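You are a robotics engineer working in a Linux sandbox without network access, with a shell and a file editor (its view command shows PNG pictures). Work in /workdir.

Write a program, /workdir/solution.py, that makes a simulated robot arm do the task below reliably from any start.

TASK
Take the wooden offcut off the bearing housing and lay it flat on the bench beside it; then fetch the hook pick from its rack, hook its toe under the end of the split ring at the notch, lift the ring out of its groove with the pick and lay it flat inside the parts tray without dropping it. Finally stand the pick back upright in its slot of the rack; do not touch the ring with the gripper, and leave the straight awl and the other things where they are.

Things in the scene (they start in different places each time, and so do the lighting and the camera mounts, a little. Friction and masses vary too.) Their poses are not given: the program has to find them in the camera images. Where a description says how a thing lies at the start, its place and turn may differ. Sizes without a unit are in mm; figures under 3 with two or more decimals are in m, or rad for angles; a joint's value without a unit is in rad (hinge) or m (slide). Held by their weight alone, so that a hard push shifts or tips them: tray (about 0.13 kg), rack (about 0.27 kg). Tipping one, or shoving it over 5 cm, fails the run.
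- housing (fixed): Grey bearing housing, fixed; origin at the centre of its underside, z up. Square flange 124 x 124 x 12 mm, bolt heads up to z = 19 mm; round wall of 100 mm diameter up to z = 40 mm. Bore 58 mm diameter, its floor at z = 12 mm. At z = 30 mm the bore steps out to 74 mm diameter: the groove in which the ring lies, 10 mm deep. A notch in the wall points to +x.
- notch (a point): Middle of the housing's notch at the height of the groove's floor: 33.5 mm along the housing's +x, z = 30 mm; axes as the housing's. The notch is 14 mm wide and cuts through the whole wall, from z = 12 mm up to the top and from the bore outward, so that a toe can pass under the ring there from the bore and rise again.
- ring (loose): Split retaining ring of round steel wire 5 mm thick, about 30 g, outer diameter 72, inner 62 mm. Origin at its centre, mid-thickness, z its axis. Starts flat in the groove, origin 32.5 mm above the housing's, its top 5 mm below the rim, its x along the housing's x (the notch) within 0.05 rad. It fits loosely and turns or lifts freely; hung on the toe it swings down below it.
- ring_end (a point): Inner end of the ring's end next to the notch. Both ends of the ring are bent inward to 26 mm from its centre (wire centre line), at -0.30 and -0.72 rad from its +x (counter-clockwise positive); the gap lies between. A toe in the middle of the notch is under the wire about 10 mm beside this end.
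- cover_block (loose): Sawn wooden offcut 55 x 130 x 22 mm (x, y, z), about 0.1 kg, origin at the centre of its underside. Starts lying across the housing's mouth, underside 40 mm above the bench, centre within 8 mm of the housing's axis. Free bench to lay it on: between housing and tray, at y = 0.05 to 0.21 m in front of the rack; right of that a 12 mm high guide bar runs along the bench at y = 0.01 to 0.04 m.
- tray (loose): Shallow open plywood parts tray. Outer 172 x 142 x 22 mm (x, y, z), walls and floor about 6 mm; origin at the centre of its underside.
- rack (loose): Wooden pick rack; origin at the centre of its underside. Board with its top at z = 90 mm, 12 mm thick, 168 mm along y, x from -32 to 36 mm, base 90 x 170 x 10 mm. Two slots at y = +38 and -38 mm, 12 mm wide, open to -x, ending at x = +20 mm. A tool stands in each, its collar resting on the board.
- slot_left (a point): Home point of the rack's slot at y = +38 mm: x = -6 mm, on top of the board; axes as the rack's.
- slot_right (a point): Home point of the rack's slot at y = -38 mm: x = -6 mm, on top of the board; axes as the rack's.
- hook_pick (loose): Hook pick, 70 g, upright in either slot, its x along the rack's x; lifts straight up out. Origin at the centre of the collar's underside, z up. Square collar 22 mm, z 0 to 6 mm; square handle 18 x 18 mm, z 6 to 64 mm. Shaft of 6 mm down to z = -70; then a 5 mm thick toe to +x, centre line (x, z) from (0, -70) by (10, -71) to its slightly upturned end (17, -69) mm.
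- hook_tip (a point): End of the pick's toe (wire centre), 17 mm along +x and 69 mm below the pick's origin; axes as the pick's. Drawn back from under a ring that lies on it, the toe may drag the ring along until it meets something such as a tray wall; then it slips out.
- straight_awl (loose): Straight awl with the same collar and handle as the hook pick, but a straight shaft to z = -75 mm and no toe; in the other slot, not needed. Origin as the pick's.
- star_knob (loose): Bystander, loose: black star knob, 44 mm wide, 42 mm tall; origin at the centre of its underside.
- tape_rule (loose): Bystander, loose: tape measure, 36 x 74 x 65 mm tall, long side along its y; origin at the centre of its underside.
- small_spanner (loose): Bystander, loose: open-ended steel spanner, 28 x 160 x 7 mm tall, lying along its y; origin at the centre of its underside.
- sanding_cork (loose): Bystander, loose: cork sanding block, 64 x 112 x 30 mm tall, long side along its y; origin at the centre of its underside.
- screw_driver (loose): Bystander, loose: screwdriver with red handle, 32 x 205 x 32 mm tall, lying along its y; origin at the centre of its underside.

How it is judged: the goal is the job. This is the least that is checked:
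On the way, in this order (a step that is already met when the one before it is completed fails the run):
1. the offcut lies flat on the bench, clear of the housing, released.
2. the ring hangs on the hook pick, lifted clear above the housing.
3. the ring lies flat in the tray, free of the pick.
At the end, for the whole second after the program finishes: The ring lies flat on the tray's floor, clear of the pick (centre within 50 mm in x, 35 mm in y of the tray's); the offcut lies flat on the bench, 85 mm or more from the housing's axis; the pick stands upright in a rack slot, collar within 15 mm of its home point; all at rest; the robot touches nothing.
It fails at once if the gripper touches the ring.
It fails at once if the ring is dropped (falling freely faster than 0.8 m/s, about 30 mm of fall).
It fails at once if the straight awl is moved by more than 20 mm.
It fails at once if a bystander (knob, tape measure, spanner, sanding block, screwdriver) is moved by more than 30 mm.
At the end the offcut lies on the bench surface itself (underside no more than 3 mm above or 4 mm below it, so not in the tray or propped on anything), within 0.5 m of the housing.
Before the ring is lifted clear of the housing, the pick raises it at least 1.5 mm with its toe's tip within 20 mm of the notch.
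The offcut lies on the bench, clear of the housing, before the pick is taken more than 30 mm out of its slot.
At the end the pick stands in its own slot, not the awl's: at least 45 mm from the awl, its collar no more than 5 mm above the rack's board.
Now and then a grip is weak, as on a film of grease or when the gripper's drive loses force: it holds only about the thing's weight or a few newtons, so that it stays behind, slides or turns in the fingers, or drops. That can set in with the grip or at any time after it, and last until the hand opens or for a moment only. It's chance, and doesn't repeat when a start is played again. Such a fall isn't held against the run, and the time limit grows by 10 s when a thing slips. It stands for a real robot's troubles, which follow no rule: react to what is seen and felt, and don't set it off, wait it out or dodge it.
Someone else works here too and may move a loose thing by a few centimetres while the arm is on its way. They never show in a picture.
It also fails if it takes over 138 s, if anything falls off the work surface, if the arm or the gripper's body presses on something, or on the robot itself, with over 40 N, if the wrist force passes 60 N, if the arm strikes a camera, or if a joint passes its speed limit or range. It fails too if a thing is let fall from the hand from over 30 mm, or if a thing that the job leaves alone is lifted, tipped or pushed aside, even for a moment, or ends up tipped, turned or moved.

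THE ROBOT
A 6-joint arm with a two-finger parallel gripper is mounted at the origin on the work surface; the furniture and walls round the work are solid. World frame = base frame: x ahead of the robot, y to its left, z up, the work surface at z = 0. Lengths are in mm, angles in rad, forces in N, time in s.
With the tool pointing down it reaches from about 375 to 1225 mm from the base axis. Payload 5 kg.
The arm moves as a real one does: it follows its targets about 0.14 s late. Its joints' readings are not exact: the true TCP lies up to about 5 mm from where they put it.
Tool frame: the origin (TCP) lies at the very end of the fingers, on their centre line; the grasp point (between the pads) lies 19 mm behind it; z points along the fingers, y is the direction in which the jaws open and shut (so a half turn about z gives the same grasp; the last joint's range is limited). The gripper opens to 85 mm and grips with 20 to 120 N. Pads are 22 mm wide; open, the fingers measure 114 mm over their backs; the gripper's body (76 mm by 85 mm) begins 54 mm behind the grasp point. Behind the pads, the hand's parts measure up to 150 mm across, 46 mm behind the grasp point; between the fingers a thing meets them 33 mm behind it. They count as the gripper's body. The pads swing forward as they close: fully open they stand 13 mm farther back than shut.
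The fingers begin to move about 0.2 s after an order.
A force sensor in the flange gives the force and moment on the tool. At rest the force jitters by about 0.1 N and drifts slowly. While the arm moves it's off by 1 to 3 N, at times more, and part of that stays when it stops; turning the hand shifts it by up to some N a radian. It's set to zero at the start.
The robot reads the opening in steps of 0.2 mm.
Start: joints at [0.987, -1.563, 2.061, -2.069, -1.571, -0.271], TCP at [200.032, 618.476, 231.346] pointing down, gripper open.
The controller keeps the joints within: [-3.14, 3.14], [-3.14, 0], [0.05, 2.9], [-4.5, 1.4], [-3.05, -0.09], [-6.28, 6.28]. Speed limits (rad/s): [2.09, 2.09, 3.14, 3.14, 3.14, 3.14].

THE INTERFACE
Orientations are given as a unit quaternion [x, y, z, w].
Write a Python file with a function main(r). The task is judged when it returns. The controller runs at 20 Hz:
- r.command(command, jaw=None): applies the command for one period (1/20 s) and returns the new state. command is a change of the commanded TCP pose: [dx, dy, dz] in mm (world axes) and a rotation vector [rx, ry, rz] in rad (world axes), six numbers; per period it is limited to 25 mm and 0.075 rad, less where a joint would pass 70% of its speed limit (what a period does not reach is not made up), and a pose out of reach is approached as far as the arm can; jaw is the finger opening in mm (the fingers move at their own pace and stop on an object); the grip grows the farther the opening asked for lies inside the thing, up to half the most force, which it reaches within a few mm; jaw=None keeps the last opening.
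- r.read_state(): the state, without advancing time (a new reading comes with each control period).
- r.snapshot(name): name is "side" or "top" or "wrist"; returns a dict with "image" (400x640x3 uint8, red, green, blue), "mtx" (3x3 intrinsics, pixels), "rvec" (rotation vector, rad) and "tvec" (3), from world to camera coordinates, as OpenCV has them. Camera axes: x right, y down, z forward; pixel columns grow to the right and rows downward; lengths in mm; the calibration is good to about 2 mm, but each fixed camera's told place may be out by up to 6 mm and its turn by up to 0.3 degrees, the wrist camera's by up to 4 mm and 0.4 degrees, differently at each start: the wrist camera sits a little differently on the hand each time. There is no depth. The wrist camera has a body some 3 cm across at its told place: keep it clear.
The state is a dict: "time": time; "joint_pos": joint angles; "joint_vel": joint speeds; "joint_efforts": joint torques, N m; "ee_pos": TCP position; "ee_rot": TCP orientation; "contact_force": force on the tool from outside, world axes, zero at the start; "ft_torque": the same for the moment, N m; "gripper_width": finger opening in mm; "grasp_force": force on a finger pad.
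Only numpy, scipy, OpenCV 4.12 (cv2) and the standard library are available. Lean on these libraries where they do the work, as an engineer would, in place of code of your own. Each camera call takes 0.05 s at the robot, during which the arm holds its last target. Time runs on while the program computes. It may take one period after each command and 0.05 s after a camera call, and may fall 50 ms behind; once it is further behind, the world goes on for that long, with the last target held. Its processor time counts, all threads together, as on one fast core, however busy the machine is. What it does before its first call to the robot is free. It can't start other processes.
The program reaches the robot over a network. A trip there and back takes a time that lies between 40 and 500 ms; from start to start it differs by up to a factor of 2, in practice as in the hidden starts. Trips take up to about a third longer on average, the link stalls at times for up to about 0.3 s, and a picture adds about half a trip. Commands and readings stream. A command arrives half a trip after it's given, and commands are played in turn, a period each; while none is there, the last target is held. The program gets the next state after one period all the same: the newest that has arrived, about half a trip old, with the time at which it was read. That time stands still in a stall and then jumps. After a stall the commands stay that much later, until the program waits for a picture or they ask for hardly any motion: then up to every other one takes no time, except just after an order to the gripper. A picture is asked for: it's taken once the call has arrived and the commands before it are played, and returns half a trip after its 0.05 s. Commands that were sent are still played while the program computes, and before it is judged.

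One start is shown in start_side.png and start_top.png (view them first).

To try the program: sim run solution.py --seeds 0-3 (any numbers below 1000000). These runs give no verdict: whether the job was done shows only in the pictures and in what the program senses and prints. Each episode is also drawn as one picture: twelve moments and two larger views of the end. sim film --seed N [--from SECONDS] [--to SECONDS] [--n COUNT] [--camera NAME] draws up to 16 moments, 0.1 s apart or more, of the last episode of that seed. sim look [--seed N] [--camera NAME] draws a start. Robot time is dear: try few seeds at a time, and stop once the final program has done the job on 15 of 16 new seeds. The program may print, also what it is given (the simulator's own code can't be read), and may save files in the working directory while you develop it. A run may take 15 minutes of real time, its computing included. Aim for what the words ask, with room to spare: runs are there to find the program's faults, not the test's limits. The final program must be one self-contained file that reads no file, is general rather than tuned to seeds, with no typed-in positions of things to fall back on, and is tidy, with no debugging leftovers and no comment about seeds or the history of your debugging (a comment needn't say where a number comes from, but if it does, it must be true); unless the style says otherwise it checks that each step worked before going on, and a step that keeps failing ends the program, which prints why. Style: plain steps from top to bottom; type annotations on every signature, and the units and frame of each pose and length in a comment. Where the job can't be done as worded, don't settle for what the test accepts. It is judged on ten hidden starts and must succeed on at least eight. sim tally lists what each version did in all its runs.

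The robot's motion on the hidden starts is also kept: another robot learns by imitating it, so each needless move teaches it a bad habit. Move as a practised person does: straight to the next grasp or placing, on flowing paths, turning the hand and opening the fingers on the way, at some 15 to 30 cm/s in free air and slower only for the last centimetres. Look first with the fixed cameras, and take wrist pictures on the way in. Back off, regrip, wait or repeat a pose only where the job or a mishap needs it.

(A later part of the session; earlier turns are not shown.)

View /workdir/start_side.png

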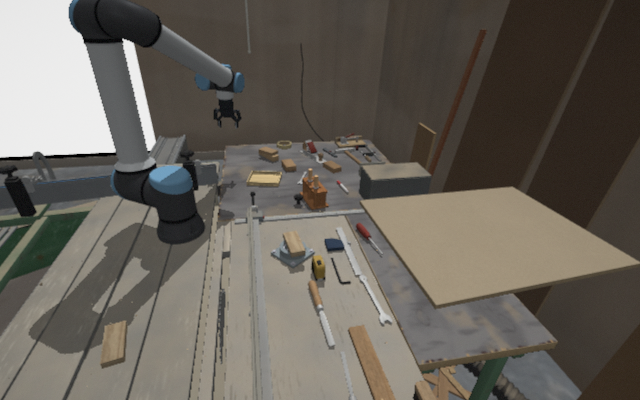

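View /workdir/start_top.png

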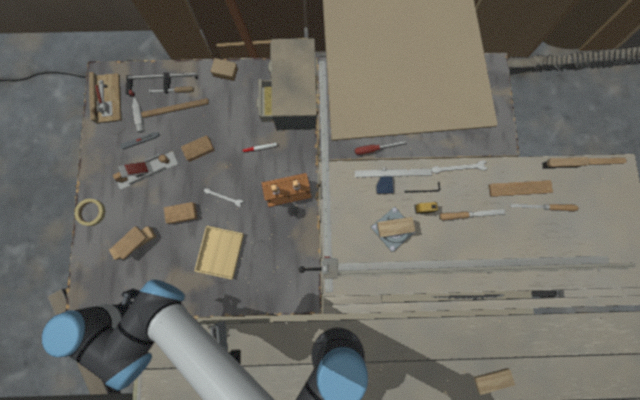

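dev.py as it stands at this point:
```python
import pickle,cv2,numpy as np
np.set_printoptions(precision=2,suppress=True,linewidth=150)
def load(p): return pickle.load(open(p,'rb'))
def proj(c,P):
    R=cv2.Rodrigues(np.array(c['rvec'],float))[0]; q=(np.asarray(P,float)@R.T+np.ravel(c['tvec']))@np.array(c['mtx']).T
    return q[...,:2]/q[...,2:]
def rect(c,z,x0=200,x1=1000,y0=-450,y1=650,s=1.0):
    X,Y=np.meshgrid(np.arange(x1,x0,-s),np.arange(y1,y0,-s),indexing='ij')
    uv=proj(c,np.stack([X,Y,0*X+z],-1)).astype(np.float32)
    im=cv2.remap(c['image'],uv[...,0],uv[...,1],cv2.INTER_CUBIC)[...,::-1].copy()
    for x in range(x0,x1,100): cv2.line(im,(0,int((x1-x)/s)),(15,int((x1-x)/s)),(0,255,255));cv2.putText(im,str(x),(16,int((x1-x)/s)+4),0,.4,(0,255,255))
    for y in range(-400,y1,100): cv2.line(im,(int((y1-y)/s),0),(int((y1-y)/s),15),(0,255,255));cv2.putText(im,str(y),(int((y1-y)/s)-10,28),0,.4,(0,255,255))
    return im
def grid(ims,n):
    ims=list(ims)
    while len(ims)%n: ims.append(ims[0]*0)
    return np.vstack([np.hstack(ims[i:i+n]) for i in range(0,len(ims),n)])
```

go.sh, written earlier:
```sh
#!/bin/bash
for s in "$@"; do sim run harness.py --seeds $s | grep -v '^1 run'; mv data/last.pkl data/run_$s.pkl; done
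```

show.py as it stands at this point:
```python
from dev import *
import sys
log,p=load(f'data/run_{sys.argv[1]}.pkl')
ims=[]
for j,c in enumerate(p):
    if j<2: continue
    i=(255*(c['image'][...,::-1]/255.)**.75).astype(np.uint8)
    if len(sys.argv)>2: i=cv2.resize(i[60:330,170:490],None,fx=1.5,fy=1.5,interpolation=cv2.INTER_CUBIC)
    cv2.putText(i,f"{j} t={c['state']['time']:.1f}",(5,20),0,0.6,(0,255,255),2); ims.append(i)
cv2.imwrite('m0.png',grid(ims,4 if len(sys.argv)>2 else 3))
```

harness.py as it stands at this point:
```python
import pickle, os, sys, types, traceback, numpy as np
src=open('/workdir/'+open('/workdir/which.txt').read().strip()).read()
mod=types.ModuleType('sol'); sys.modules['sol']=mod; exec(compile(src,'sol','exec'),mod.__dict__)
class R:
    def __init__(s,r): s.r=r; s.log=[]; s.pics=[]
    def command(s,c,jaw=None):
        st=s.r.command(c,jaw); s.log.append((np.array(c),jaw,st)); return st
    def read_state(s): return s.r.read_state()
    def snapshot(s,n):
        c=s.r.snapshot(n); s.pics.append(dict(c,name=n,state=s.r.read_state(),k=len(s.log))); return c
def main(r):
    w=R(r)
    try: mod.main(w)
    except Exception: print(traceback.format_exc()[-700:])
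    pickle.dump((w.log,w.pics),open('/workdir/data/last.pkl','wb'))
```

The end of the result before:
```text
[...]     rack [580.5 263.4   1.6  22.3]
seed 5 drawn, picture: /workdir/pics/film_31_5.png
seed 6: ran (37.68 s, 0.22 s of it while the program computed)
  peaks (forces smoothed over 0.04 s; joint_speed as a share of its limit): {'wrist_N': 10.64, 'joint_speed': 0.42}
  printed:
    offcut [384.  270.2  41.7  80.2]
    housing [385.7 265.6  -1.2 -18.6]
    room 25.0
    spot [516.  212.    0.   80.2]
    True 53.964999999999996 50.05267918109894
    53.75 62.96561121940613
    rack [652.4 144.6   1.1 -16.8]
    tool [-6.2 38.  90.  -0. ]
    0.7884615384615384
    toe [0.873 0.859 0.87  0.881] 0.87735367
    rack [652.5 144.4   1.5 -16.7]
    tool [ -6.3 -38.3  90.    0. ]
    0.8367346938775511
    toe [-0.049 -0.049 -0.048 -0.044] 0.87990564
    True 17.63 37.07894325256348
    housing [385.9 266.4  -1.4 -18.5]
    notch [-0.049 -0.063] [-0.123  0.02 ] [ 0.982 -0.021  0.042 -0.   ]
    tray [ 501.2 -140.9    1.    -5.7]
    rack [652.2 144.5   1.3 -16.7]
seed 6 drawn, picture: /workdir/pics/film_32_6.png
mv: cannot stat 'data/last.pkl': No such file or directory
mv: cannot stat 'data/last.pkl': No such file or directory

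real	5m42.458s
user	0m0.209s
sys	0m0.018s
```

```bash
cd /workdir; sim film --seed 4 --from 5.8 --to 7.6 --n 12 --camera wrist; sim film --seed 3 --from 33.5 --to 36.6 --n 12 --camera wrist
```

```text
picture: /workdir/pics/part_0_4.png
picture: /workdir/pics/part_1_3.png
```

View /workdir/pics/part_0_4.png

View /workdir/pics/part_1_3.png

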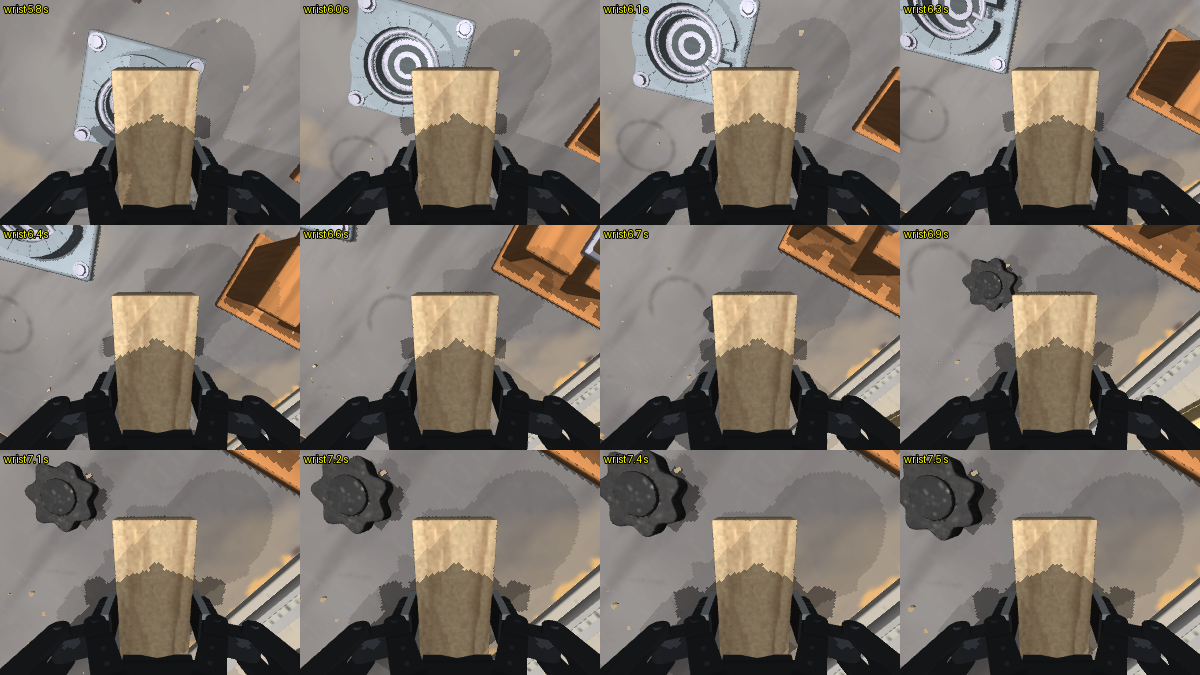

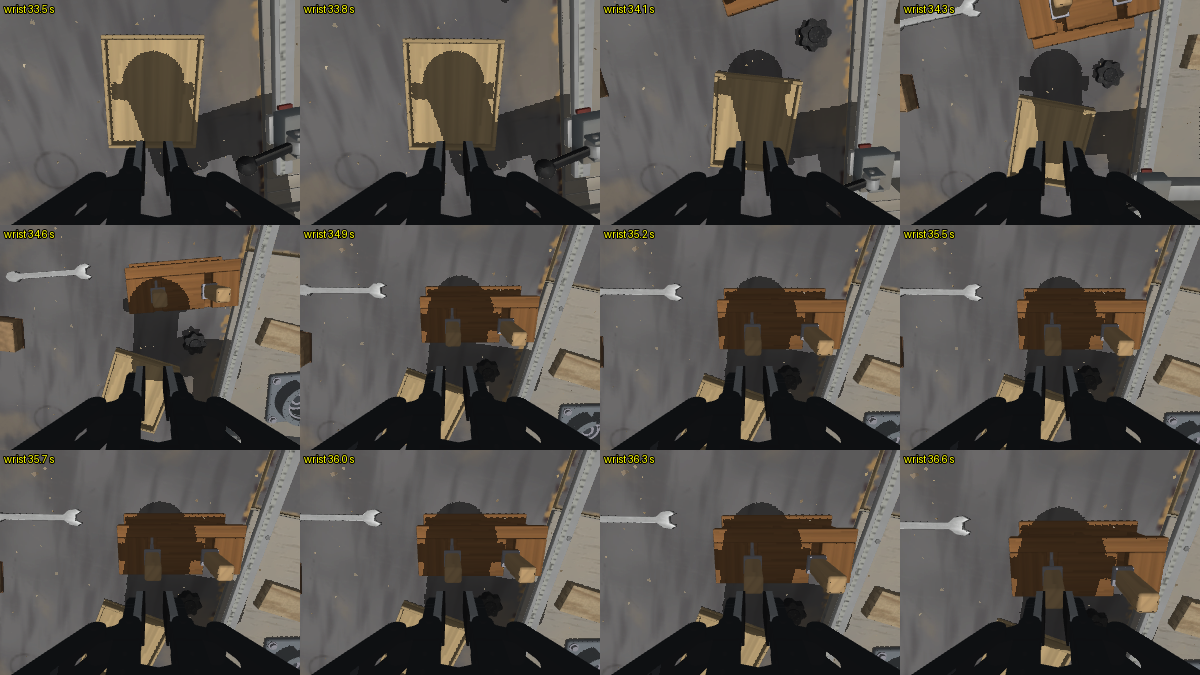

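```bash
cd /workdir; sed -i 's/^    pickle.dump/    finally: pickle.dump/' harness.py; cat > tl.py <<'E'
from dev import *
import sys
log,p=load(f'data/run_{sys.argv[1]}.pkl');a,b=float(sys.argv[2]),float(sys.argv[3]);st=int(sys.argv[4]) if len(sys.argv)>4 else 1
for c,j,s in log[::st]:
    if a<s['time']<b: print(round(s['time'],2),j,s['ee_pos'],round(s['gripper_width'],1),round(s['grasp_force'],1),s['contact_force'],s['ft_torque'])
E
python3 -c "
from dev import *
for k in (0,1,2,5,6):
  log,p=load(f'data/run_{k}.pkl')
  T=np.array([s['time'] for c,j,s in log]);F=np.array([s['contact_force'] for c,j,s in log]);Z=np.array([s['ee_pos'][2] for c,j,s in log]);G=np.array([s['grasp_force'] for c,j,s in log])
  i=Z.argmin();print(k,T[i],Z[i-6:i+6],F[i-6:i+6,2]); print('   big',[(round(t,1),round(f,1)) for t,f in zip(T.tolist(),F[:,2].tolist()) if f>4.5][::3])
"; sim film --seed 4 --from 6.9 --to 7.6 --n 4 --camera side;  sim film --seed 4 --from 7.4 --to 7.6 --n 1 --camera top
```

```text
0 9.25 [5.6  4.91 3.9  3.6  3.45 3.4  3.36 3.38 3.38 3.38 3.38 3.39] [-1.43 -0.86 -1.22 -1.08 -1.02 -0.88  0.64  0.18  0.36  0.34  0.73  0.22]
   big [(6.5, 11.2), (6.7, 9.1), (6.8, 9.1), (37.4, 7.2), (37.5, 9.4)]
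1 9.0167 [5.37 4.51 3.87 3.68 3.57 3.51 3.51 3.52 3.52 3.52 3.52 3.51] [-1.36 -1.02 -0.86 -0.59 -0.85 -0.86  0.31  0.32  0.37  0.36  0.34  0.28]
   big [(6.4, 27.8), (6.5, 9.6), (6.7, 9.4), (37.2, 4.8), (37.4, 8.9)]
2 7.2417 [5.52 4.56 3.85 3.63 3.5  3.44 3.43 3.43 3.44 3.44 3.44 3.44] [-0.59 -1.1  -1.01 -0.72 -0.83 -0.83  0.61  0.35  0.21  0.24  0.42  0.55]
   big [(5.0, 6.8), (5.2, 6.9)]
5 10.2083 [4.76 4.16 3.79 3.51 3.44 3.39 3.38 3.39 3.39 3.39 3.38 3.39] [-0.77 -0.72 -0.65 -0.76 -0.57 -0.61  0.2   0.18  0.23  0.04  0.33  0.12]
   big [(7.0, 13.9), (7.2, 8.9), (7.3, 8.9)]
6 7.3917 [5.35 4.65 4.1  3.84 3.74 3.71 3.69 3.7  3.7  3.7  3.7  3.7 ] [-0.51 -0.33 -0.23 -0.42  0.01  0.01  0.78  0.56  0.65  0.46  0.79  0.83]
   big [(5.2, 9.1), (5.3, 9.4), (5.5, 9.6), (13.0, 11.6)]
picture: /workdir/pics/part_2_4.png
picture: /workdir/pics/part_3_4.png
```

View /workdir/pics/part_2_4.png

View /workdir/pics/film_30_4.png

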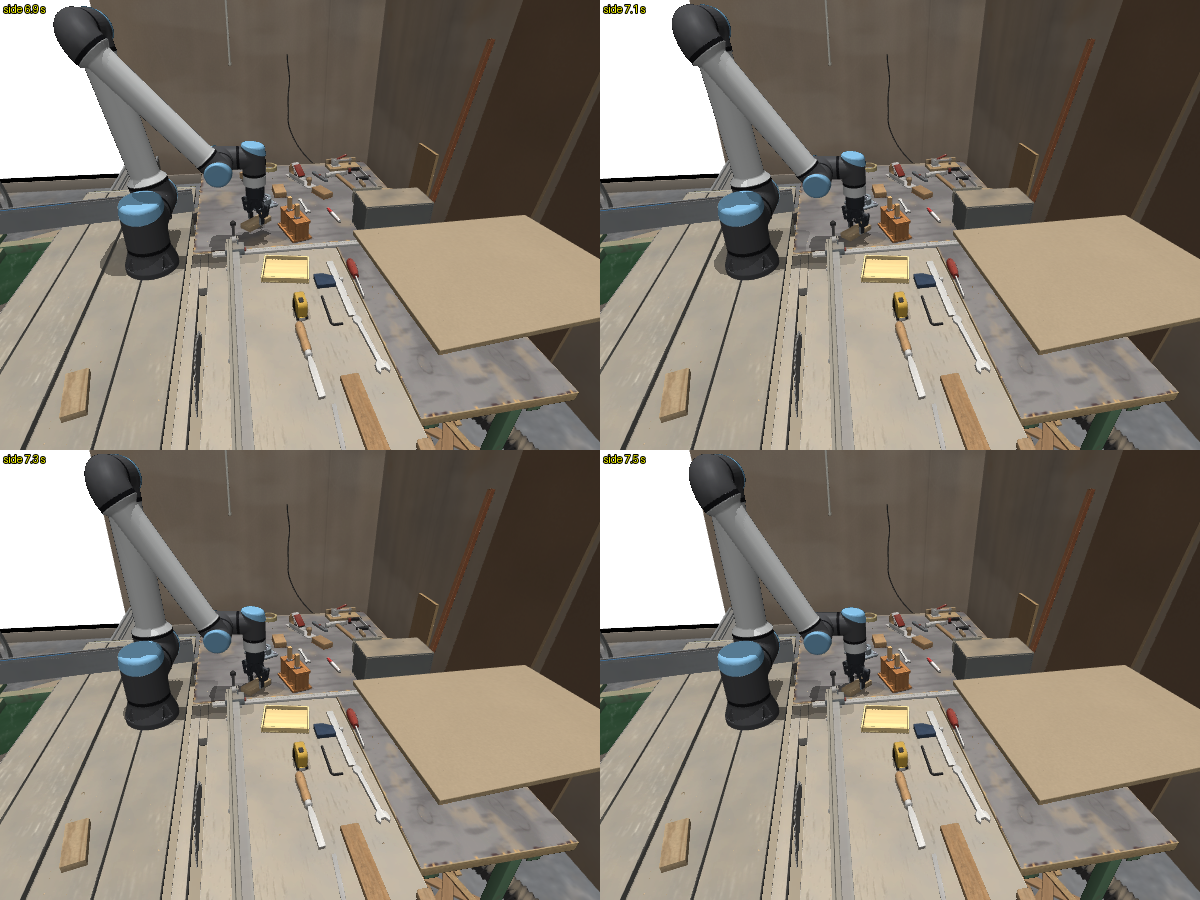

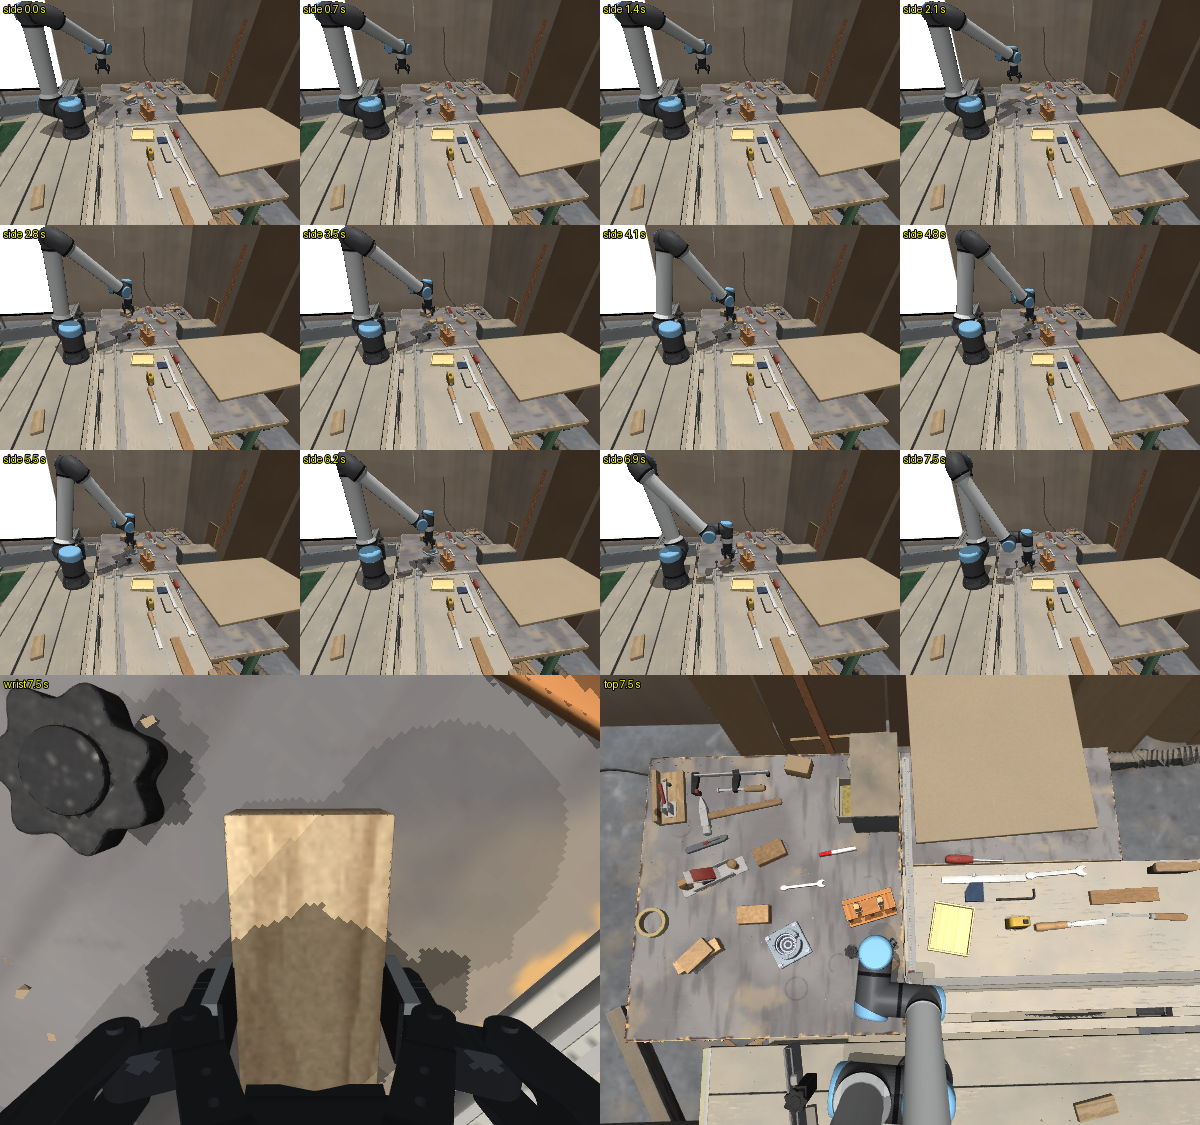

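```bash
cd /workdir; cat p1.py p2.py > exp.py; cat >> exp.py <<'E'
SLOT_X, SLOTS, BOARD = -6.0, (38.0, -38.0), 90.0
def main(r):
    np.set_printoptions(precision=2, suppress=True)
    shot = r.snapshot("top"); top = View(shot, camera_of(shot)); rack, tray, offcut = survey(top)
    arm = Arm(r)
    arm.move(route(arm.hand, offcut @ frame(-15, 0, 90), rack, 55, 0))
    offcut = locate(arm.look(), OFFCUT, offcut); print(offcut[:3,3])
    arm.jaw=62
    arm.move([(offcut @ frame(z=40), FAST), (offcut @ frame(z=1), 110)])
    for j in (56,55,54.5,54,53.5,53,52,53,54):
        arm.jaw=j; arm.wait(.8); s=arm.state; print(j,s['gripper_width'],s['grasp_force'],s['contact_force'])
    arm.look()
    spot=frame(404,132,0,yaw_of(offcut))
    arm.move([(offcut @ frame(z=12), 100), *route(offcut @ frame(z=12), spot @ frame(z=20), rack, 70, 8), (spot @ frame(z=8), 60)])
    arm.look()
    arm.move([(spot @ frame(z=-1), 3)],stop=lambda: arm.state['contact_force'][2]>35)
    arm.look()
    arm.release(70)
E
echo exp.py > which.txt; ./go.sh 4; python3 tl.py 4 14 30 2
```

```text
seed 4: stopped at 17.56 s: the force at the wrist passed 60 N (17.56 s, 0.17 s of it while the program computed)
  peaks (forces smoothed over 0.04 s; joint_speed as a share of its limit): {'wrist_N': 60.62, 'joint_speed': 0.29}
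  printed:
    [451.72 446.8   41.36]
    56 55.9 0.0 [-0.66  3.03  0.25]
    55 55.04 1.3135053031146526 [-0.9   2.77  0.83]
    54.5 54.824999999999996 13.060558587312698 [-1.05  2.73  1.72]
    54 54.394999999999996 25.891559422016144 [-0.94  2.73  3.35]
    53.5 54.18 38.737050890922546 [-1.26  2.42  4.51]
    53 53.964999999999996 51.53448522090912 [-1.35  2.31  5.55]
    52 53.75 62.621058225631714 [-1.68  2.29  6.64]
    53 53.75 62.62151598930359 [-1.26  2.15  6.37]
    54 54.18 42.16870129108429 [-0.9   2.91  4.18]
seed 4 drawn, picture: /workdir/pics/film_33_4.png
14.38 54 [403.9  132.01   7.98] 54.2 41.7 [-0.87  3.13 -0.81] [ 0.08  0.02 -0.01]
14.49 54 [403.91 132.01   7.95] 54.2 41.7 [-1.18  3.05 -0.99] [ 0.08  0.02 -0.03]
14.57 54 [403.91 132.01   7.95] 54.2 41.7 [-0.75  3.1  -1.21] [ 0.08  0.03 -0.02]
14.68 54 [403.92 132.01   7.95] 54.2 41.7 [-0.65  3.18 -0.9 ] [ 0.08  0.04 -0.01]
14.78 54 [403.91 132.01   7.94] 54.2 41.7 [-0.69  2.91 -1.  ] [ 0.08  0.02 -0.03]
14.89 54 [403.92 132.01   7.88] 54.2 41.7 [-0.71  2.83 -1.22] [ 0.09  0.03 -0.03]
14.99 54 [403.92 132.01   7.74] 54.2 41.7 [-0.84  3.05 -0.93] [ 0.08  0.03 -0.02]
15.08 54 [403.93 132.     7.54] 54.2 41.7 [-0.75  2.52 -0.87] [ 0.07  0.03 -0.02]
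15.19 54 [403.92 132.     7.23] 54.2 41.7 [-0.59  2.61 -1.2 ] [ 0.07  0.01 -0.01]
15.29 54 [403.91 132.01   6.93] 54.2 41.7 [-0.81  2.84 -1.04] [ 0.08  0.03 -0.01]
15.39 54 [403.92 132.     6.64] 54.2 41.7 [-0.5   2.6  -0.67] [ 0.05  0.03 -0.  ]
15.49 54 [403.91 132.01   6.34] 54.2 41.7 [-0.74  3.07 -0.8 ] [ 0.08  0.01 -0.02]
15.59 54 [403.92 132.01   6.05] 54.2 41.7 [-0.74  2.81 -0.92] [ 0.07  0.03 -0.02]
15.69 54 [403.92 132.     5.76] 54.2 41.7 [-1.19  2.94 -0.55] [ 0.06  0.03 -0.02]
15.79 54 [403.92 132.     5.46] 54.2 41.7 [-1.1   2.81 -0.39] [ 0.07  0.04 -0.03]
15.88 54 [403.92 132.01   5.19] 54.2 41.7 [-0.95  2.27 -0.41] [ 0.08  0.02 -0.02]
15.99 54 [403.92 132.     4.86] 54.2 41.7 [-0.92  2.87 -1.02] [ 0.08  0.04 -0.02]
16.09 54 [403.92 132.01   4.56] 54.2 41.7 [-0.85  2.72 -1.04] [ 0.07  0.03 -0.01]
16.19 54 [403.91 132.01   4.26] 54.2 41.7 [-1.07  2.65 -0.89] [ 0.06  0.03 -0.02]
16.29 54 [403.93 132.     3.97] 54.2 41.7 [-1.49  2.4  -0.99] [ 0.05  0.03 -0.02]
16.39 54 [403.92 132.01   3.67] 54.2 41.7 [-1.01  2.67 -0.82] [ 0.06  0.01 -0.02]
16.49 54 [403.92 132.     3.37] 54.2 41.7 [-1.07  2.44 -0.66] [ 0.06  0.02 -0.01]
16.59 54 [403.92 132.01   3.07] 54.2 41.7 [-0.73  2.56 -1.01] [ 0.08  0.03 -0.01]
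16.69 54 [403.92 132.01   2.76] 54.2 41.7 [-0.94  2.76 -0.51] [ 0.06  0.03 -0.02]
16.78 54 [403.92 132.01   2.49] 54.2 41.7 [-0.79  2.7  -0.65] [ 0.07  0.03 -0.02]
16.88 54 [404.   131.99   2.24] 54.2 42.3 [-2.16  3.19  5.08] [-0.05  0.27 -0.03]
16.99 54 [404.39 131.94   2.16] 54.2 43.1 [-3.54  2.9  13.41] [-0.07  0.71 -0.01]
17.09 54 [404.75 131.91   2.1 ] 54.2 44.0 [-5.03  2.95 22.48] [ 0.03  1.35 -0.02]
17.19 54 [405.13 131.87   2.05] 54.2 44.7 [-6.67  2.64 31.28] [ 0.14  1.9  -0.04]
17.29 54 [405.49 131.85   1.98] 54.2 45.5 [-8.26  2.55 40.09] [ 0.26  2.46 -0.01]
```

```bash
cd /workdir; python3 tl.py 2 22.5 27.5 5; python3 -c "
from dev import *
log,p=load('data/run_2.pkl');print([round(c['state']['time'],1) for c in p])"; python3 show.py 2 z
python3 - <<'E'
s=open('exp.py').read()
s=s[:s.index("    for j in (56")]+'''    for j in (58,56,55,54.3):
        arm.jaw=j; arm.wait(.05)
    arm.wait(1); print(arm.state['grasp_force'])
    spot=frame(404,132,0,yaw_of(offcut))
    arm.move([(offcut @ frame(z=12), 100), *route(offcut @ frame(z=12), spot @ frame(z=20), rack, 70, 8), (spot @ frame(z=8), 60)])
    arm.look()
    arm.move([(spot @ frame(z=-1), 60)])
    arm.look()
    arm.release(70)
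'''
open('exp.py','w').write(s)
E
./go.sh 4; python3 tl.py 4 7.5 30 1 | tail -32
```

View /workdir/m0.png

```text
22.52 14.0 [441.68 125.54 218.75] 17.2 62.3 [-4.46  0.15 -0.99] [ 0.52  0.59 -0.03]
22.77 14.0 [425.33  72.1  218.69] 17.2 62.2 [-6.33 -0.61 -1.03] [ 0.46  0.61 -0.04]
23.02 14.0 [408.14  14.87 218.59] 17.2 62.2 [-5.55 -1.66 -0.19] [ 0.4   0.68 -0.05]
23.27 14.0 [391.92 -40.34 218.25] 17.2 62.2 [-4.22 -0.81 -1.64] [ 0.29  0.72 -0.04]
23.52 14.0 [378.03 -88.45 213.96] 17.2 62.2 [-5.02 -1.26 -0.6 ] [ 0.15  0.76 -0.1 ]
23.77 14.0 [ 370.64 -113.83  204.69] 17.2 62.2 [-3.21 -1.1  -0.53] [ 0.15  0.79 -0.07]
24.45 14.0 [ 369.06 -119.14  198.5 ] 17.2 62.2 [-3.73 -1.18 -0.59] [ 0.22  0.77 -0.04]
24.7 14.0 [ 369.39 -119.38  196.68] 17.2 62.2 [-4.07 -1.69 -0.92] [ 0.23  0.74 -0.05]
24.95 14.0 [ 371.85 -121.07  180.49] 17.2 62.2 [-3.54  0.   -1.25] [ 0.22  0.77 -0.04]
25.21 14.0 [ 379.12 -124.    161.24] 17.2 62.2 [-4.32 -0.99 -1.46] [ 0.24  0.81 -0.05]
25.44 14.0 [ 392.77 -127.97  154.49] 17.2 62.2 [-4.41 -1.34 -1.22] [ 0.2   0.74 -0.06]
25.7 14.0 [ 409.59 -132.62  149.04] 17.2 62.2 [-4.97 -1.24  0.02] [ 0.2   0.73 -0.05]
25.95 14.0 [ 427.78 -137.7   143.04] 17.2 62.3 [-4.43 -1.16 -1.01] [ 0.17  0.62 -0.07]
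26.2 14.0 [ 447.41 -143.1   135.86] 17.2 62.2 [-4.79 -0.9  -1.55] [ 0.16  0.57 -0.05]
26.45 14.0 [ 471.36 -149.85  125.65] 17.2 62.2 [-4.52 -1.58 -0.94] [ 0.07  0.22 -0.05]
26.7 14.0 [ 498.92 -157.57  114.  ] 17.2 62.2 [-4.07 -0.47 -1.45] [-0.1  -0.34 -0.05]
27.36 14.0 [ 527.19 -165.13   98.62] 17.2 62.2 [-3.27 -1.25 -0.86] [-0.29 -1.01 -0.05]
[0.3, 0.8, 3.3, 9.2, 13.5, 15.7, 17.6, 19.3, 20.8, 24.2, 27.2, 28.6, 29.9, 32.2, 35.5]
seed 4: ran (10.97 s, 0.15 s of it while the program computed)
  peaks (forces smoothed over 0.04 s; joint_speed as a share of its limit): {'wrist_N': 47.23, 'joint_speed': 0.29}
  printed:
    [451.72 446.79  41.33]
    18.21621984243393
seed 4 drawn, picture: /workdir/pics/film_34_4.png
7.84 54.3 [403.89 132.01   7.98] 54.6 18.3 [-0.46  2.94 -1.13] [ 0.09  0.02 -0.02]
7.9 54.3 [403.9  132.01   7.96] 54.6 18.3 [-0.36  3.12 -1.29] [ 0.08  0.01 -0.01]
7.94 54.3 [403.9  132.01   7.95] 54.6 18.3 [-0.62  2.92 -1.07] [ 0.07  0.02 -0.01]
8.01 54.3 [403.91 132.01   7.95] 54.6 18.3 [-0.65  2.91 -1.11] [ 0.08  0.01 -0.01]
8.05 54.3 [403.91 132.01   7.95] 54.6 18.3 [-0.31  2.97 -1.3 ] [ 0.09  0.   -0.01]
8.11 54.3 [403.91 132.01   7.95] 54.6 18.3 [-0.59  3.   -1.03] [ 0.06  0.03 -0.01]
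8.15 54.3 [403.91 132.01   7.95] 54.6 18.3 [-0.73  2.98 -1.11] [ 0.08  0.03 -0.02]
8.19 54.3 [403.91 132.01   7.92] 54.6 18.3 [-0.62  3.02 -1.1 ] [ 0.07  0.01 -0.02]
8.25 54.3 [403.93 132.01   7.78] 54.6 18.3 [-0.42  3.05 -0.79] [ 0.09  0.02 -0.02]
8.31 54.3 [403.95 132.01   7.33] 54.6 18.3 [-0.36  3.02 -0.69] [ 0.07  0.02 -0.  ]
8.35 54.3 [403.97 132.01   6.74] 54.6 18.3 [-0.85  3.21 -0.81] [ 0.09  0.03 -0.02]
8.87 70 [406.02 131.84   0.36] 54.6 24.8 [-9.42  3.18 47.13] [ 0.42  2.52 -0.02]
8.93 70 [406.03 131.84   0.32] 54.6 24.2 [-7.29  3.5  42.1 ] [ 0.42  1.82 -0.05]
8.98 70 [406.04 131.84   0.31] 54.6 24.4 [-7.96  3.4  43.18] [ 0.45  1.96 -0.05]
9.03 70 [406.03 131.84   0.31] 54.6 24.4 [-8.06  3.73 43.41] [ 0.46  2.   -0.04]
9.06 70 [406.04 131.84   0.32] 54.6 24.4 [-7.92  3.59 43.55] [ 0.44  2.02 -0.06]
9.13 70 [406.03 131.84   0.31] 54.6 24.4 [-7.69  3.59 43.53] [ 0.44  2.01 -0.05]
9.18 70 [406.04 131.84   0.31] 54.6 24.4 [-7.98  3.49 43.48] [ 0.44  2.01 -0.06]
9.22 70 [406.03 131.84   0.31] 54.6 24.4 [-7.66  3.19 43.91] [ 0.45  2.02 -0.06]
9.28 70 [406.04 131.84   0.31] 54.6 24.4 [-8.04  3.45 43.6 ] [ 0.44  2.   -0.06]
9.33 70 [406.02 131.84   0.31] 55.3 0.4 [3.46 3.2  4.23] [ 0.14 -0.61 -0.01]
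9.38 70 [404.74 131.94  -0.48] 61.7 0.0 [-1.38  2.9  -0.03] [ 0.08  0.11 -0.02]
```

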